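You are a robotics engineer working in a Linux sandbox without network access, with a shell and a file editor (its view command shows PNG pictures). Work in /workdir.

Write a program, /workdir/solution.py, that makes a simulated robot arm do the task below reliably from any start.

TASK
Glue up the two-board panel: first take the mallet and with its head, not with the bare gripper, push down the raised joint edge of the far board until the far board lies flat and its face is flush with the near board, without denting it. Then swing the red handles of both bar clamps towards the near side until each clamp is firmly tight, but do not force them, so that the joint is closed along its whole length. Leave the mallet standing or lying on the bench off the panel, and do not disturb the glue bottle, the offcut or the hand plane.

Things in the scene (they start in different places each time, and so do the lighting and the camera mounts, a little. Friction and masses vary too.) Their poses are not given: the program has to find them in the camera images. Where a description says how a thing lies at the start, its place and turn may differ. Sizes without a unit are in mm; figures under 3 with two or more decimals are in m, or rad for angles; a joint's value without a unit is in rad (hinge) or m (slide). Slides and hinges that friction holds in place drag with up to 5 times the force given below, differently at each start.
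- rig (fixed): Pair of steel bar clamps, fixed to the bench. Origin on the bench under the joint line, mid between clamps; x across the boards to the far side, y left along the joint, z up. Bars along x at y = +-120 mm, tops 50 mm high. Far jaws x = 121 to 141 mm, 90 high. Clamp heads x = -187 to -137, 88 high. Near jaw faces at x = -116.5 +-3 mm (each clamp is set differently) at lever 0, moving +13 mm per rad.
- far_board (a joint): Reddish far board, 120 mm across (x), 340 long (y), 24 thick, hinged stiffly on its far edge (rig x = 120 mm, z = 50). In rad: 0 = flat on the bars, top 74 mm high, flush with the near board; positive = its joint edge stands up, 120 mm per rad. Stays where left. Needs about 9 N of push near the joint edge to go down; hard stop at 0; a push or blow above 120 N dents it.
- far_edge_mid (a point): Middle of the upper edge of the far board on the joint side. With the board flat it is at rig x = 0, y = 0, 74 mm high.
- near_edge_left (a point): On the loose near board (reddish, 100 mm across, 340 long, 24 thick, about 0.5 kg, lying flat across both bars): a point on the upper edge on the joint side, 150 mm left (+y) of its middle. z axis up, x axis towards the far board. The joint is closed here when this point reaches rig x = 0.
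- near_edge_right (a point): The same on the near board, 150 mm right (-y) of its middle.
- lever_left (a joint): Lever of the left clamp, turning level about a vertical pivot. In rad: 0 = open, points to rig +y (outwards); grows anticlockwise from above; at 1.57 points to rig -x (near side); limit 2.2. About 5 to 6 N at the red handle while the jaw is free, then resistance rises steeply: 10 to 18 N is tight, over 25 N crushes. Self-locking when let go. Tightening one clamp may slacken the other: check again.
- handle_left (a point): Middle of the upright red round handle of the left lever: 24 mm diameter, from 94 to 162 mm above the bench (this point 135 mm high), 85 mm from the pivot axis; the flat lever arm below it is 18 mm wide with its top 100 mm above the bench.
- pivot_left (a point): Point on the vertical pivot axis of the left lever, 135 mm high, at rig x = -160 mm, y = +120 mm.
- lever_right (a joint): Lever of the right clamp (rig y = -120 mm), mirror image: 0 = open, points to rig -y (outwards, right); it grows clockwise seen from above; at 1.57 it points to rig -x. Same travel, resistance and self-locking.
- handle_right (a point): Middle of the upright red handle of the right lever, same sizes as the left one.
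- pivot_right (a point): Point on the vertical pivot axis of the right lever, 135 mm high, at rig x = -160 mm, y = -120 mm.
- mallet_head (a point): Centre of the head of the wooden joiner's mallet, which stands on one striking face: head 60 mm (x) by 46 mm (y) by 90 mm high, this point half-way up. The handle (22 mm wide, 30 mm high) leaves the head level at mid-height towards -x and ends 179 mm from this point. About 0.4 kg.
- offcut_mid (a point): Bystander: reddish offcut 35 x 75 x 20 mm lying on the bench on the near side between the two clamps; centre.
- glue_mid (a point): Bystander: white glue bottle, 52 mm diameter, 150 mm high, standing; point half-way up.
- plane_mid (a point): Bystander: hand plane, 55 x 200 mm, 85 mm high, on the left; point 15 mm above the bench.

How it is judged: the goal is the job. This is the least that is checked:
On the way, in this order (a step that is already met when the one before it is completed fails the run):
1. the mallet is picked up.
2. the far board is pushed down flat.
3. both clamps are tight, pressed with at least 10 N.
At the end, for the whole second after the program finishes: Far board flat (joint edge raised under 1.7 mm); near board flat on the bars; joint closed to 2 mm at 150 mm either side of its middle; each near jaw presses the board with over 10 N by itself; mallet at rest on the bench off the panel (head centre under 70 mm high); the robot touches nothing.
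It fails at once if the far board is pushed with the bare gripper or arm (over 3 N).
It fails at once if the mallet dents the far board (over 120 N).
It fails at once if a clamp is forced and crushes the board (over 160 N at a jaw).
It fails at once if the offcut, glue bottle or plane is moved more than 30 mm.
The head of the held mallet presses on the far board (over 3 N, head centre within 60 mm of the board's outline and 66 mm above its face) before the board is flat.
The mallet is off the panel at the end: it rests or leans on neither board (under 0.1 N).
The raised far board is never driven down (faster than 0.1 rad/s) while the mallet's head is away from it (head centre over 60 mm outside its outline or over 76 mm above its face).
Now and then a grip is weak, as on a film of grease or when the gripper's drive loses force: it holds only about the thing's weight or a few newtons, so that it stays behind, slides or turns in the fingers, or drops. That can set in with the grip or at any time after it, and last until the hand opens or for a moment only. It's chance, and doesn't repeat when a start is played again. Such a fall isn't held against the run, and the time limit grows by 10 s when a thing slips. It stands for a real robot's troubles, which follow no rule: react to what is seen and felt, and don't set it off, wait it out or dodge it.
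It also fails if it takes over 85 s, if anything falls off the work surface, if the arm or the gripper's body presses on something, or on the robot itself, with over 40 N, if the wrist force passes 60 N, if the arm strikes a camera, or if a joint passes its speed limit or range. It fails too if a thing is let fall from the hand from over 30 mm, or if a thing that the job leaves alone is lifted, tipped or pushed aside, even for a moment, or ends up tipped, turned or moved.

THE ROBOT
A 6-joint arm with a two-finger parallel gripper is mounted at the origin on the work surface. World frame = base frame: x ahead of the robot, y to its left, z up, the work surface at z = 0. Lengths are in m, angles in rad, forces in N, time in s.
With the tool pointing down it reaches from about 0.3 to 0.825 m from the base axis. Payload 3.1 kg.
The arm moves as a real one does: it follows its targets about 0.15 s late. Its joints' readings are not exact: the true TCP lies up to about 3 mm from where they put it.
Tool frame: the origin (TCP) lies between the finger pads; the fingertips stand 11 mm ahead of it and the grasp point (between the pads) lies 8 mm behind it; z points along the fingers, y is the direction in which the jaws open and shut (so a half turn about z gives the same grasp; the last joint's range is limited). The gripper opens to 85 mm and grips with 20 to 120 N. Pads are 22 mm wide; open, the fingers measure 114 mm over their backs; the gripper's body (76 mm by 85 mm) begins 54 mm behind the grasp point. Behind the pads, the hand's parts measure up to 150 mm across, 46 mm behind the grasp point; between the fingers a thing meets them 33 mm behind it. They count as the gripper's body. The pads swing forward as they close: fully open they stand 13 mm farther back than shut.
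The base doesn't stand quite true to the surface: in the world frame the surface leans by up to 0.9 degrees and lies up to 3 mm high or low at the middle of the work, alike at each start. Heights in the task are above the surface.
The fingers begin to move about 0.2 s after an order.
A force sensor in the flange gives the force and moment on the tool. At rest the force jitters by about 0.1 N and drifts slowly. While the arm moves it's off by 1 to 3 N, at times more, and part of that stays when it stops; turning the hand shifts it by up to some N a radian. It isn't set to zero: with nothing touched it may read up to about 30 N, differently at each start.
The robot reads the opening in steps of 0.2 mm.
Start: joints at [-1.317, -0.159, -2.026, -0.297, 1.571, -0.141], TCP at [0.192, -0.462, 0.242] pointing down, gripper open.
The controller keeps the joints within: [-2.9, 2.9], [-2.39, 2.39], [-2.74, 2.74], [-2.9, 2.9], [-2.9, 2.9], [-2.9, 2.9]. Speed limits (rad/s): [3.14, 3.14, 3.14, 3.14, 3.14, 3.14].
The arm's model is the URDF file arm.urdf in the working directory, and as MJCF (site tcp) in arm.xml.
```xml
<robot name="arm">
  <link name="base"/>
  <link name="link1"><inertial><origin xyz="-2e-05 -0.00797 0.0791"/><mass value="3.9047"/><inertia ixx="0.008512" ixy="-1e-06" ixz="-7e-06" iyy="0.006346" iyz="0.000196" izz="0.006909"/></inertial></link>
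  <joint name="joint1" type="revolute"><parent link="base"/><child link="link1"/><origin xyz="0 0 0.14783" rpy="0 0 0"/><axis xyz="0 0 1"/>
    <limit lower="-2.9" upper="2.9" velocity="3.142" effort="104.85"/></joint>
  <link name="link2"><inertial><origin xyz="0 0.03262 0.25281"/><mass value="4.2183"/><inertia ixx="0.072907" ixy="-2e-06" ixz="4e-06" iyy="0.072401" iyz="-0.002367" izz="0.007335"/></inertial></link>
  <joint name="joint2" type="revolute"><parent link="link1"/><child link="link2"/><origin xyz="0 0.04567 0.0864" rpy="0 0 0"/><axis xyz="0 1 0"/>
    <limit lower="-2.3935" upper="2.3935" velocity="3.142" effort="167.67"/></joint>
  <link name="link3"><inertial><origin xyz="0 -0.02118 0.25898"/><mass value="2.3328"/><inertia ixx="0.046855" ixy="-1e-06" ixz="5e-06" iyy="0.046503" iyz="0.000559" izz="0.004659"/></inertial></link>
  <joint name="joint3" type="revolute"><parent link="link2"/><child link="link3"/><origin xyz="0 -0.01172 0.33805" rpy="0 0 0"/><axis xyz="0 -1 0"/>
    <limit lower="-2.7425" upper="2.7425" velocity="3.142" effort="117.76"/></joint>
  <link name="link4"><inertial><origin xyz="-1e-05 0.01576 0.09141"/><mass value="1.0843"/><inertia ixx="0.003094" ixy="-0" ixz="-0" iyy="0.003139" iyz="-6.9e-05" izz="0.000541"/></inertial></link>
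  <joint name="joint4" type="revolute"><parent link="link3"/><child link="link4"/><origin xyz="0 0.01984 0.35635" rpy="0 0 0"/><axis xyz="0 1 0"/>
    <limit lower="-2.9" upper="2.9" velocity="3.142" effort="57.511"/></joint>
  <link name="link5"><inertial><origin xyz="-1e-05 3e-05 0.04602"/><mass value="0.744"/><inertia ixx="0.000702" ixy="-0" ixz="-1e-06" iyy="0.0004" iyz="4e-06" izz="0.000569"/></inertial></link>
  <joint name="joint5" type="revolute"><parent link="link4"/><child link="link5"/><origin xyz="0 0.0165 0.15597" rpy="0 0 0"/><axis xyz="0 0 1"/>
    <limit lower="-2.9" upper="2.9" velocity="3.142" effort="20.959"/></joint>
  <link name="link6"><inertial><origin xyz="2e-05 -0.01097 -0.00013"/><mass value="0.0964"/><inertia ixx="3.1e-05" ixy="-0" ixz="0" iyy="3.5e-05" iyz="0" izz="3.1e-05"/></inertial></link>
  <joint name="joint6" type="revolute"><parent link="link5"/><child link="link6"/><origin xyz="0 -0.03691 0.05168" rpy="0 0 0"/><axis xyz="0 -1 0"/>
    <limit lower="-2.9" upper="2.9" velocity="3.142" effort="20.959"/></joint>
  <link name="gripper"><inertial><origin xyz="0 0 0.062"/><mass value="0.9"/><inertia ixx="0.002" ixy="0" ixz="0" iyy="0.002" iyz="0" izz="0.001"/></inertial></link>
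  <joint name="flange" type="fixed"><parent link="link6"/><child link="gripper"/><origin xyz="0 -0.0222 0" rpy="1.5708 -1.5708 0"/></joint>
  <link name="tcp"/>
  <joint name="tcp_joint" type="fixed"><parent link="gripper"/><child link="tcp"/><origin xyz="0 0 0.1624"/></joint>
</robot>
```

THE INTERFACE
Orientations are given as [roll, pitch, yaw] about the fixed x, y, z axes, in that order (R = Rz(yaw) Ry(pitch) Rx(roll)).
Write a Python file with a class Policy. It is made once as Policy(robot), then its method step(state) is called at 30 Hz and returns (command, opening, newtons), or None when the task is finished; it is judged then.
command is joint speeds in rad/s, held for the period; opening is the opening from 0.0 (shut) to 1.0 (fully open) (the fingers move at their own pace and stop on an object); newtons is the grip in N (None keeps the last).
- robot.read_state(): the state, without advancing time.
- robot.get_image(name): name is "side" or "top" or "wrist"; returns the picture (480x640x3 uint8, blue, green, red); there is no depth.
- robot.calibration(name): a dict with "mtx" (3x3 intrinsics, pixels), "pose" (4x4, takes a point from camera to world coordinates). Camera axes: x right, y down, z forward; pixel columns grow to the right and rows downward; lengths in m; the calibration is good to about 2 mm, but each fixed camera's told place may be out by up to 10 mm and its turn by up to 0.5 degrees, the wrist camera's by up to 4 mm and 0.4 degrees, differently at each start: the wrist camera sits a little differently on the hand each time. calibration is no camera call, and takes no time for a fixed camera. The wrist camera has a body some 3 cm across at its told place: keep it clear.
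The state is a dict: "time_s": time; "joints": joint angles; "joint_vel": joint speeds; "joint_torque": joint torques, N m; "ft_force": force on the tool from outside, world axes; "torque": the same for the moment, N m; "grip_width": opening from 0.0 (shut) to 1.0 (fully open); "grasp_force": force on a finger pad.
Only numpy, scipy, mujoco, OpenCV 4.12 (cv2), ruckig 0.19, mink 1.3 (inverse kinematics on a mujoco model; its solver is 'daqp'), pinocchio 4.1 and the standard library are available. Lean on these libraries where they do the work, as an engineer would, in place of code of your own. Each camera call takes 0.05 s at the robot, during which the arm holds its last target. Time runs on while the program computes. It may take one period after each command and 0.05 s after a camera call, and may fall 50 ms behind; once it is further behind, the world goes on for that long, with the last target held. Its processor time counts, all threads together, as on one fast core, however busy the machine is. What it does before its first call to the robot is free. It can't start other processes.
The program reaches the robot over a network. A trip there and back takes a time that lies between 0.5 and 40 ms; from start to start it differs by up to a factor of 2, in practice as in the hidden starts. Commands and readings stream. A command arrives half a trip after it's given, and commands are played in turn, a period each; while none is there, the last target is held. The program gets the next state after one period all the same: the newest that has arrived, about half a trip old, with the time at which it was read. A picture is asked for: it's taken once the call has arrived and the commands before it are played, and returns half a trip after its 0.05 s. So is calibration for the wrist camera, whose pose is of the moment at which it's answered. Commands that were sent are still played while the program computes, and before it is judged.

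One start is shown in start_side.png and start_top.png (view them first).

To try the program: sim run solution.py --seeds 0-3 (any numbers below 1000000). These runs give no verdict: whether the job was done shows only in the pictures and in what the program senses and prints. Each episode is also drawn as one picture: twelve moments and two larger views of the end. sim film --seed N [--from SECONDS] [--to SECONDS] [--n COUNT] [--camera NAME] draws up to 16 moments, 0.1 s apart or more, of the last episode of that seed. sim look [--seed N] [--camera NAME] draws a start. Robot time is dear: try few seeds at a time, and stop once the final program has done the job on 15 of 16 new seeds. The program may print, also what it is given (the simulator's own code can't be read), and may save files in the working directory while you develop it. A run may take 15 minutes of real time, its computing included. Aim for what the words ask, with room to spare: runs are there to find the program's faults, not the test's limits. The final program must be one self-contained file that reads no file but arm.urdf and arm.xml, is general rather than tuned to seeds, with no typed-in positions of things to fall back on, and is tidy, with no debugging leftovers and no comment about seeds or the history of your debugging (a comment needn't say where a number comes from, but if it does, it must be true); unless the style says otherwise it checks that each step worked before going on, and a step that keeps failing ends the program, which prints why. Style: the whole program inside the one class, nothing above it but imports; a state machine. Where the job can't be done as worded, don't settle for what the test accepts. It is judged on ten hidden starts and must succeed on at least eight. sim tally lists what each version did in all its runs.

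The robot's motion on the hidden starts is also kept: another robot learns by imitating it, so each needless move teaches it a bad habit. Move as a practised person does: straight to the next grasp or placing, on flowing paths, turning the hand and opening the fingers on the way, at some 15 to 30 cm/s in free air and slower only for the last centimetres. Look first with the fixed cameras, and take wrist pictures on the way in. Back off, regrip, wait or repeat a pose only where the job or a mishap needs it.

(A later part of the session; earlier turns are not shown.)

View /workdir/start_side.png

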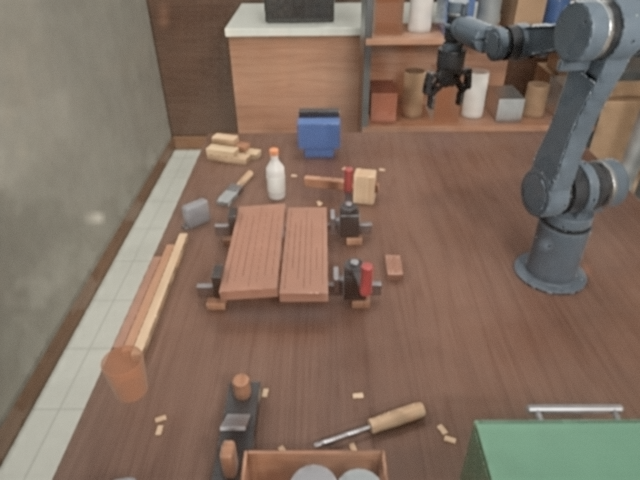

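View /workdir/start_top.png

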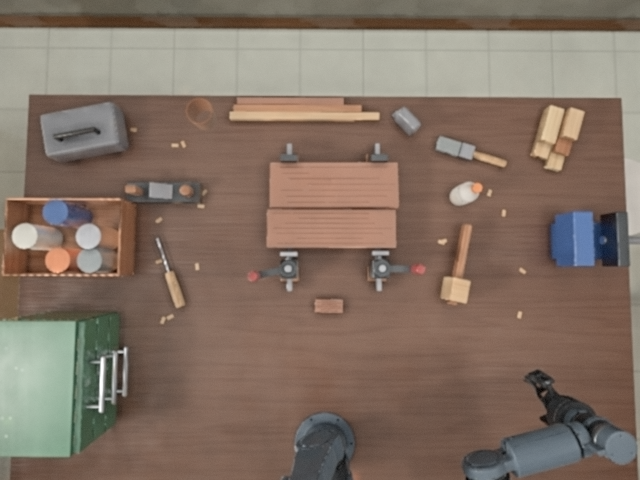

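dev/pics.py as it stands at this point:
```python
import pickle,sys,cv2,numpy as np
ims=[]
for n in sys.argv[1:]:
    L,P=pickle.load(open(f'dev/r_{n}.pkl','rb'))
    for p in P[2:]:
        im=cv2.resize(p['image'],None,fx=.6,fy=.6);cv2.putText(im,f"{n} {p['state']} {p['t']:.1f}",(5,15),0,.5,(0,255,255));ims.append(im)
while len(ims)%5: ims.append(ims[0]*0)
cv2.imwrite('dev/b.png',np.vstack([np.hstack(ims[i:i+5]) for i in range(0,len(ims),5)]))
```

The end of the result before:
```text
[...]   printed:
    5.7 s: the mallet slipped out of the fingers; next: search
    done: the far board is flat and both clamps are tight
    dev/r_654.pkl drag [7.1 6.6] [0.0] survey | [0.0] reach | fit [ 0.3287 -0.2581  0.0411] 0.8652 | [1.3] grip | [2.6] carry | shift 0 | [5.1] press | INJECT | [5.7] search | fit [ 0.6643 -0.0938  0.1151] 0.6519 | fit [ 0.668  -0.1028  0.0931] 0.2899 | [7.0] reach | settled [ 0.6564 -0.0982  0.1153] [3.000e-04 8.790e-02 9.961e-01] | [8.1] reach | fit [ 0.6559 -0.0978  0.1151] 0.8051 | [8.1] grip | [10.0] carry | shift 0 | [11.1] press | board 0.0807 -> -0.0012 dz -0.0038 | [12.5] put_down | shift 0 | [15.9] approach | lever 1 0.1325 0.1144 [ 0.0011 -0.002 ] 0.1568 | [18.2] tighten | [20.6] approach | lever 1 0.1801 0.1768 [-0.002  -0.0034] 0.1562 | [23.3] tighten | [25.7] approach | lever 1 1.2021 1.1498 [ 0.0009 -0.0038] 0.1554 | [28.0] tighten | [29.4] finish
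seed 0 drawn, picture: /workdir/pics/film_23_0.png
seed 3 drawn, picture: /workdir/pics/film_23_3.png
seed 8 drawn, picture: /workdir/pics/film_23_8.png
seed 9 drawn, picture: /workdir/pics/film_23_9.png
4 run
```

```bash
cd /workdir; sim film --seed 8 --from 5 --to 14.1 --n 16 --camera wrist;  sim film --seed 8 --from 5 --to 14.1 --n 16 --camera side; python3 dev/pics.py 187 654
```

View /workdir/dev/b.png

```text
picture: /workdir/pics/part_0_8.png
picture: /workdir/pics/part_1_8.png
```

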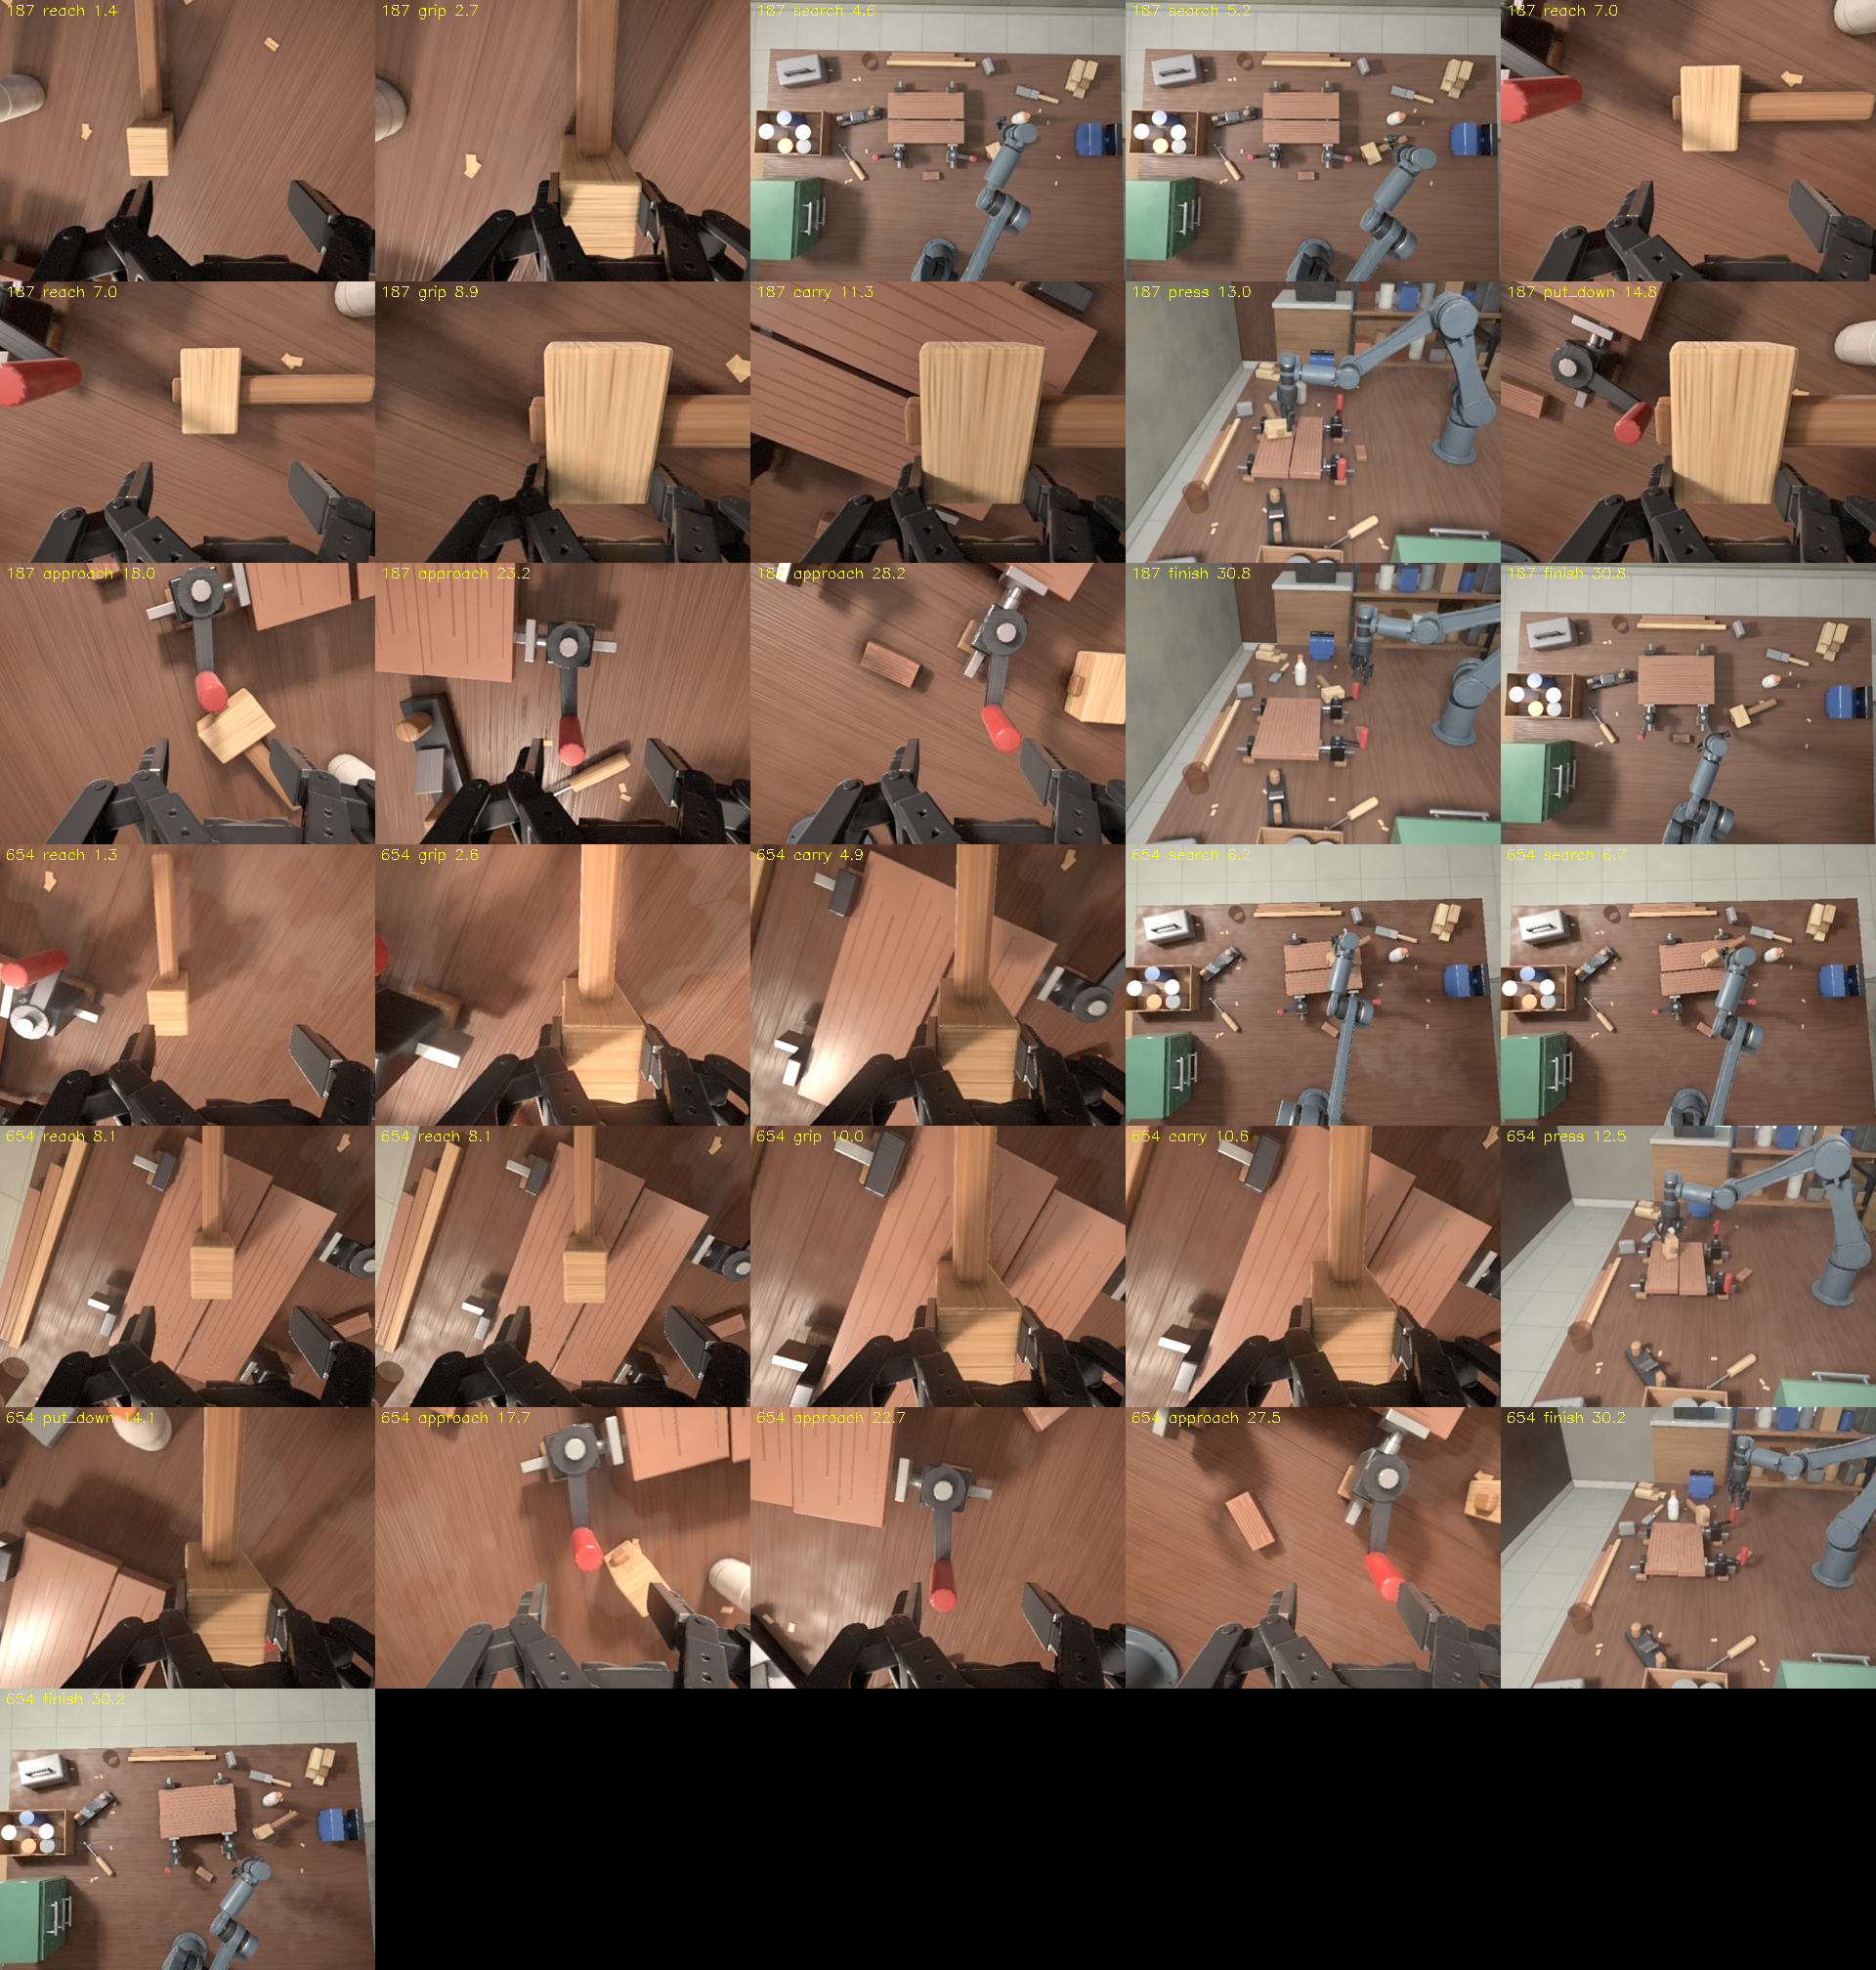

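View /workdir/pics/part_0_8.png

View /workdir/pics/part_1_8.png

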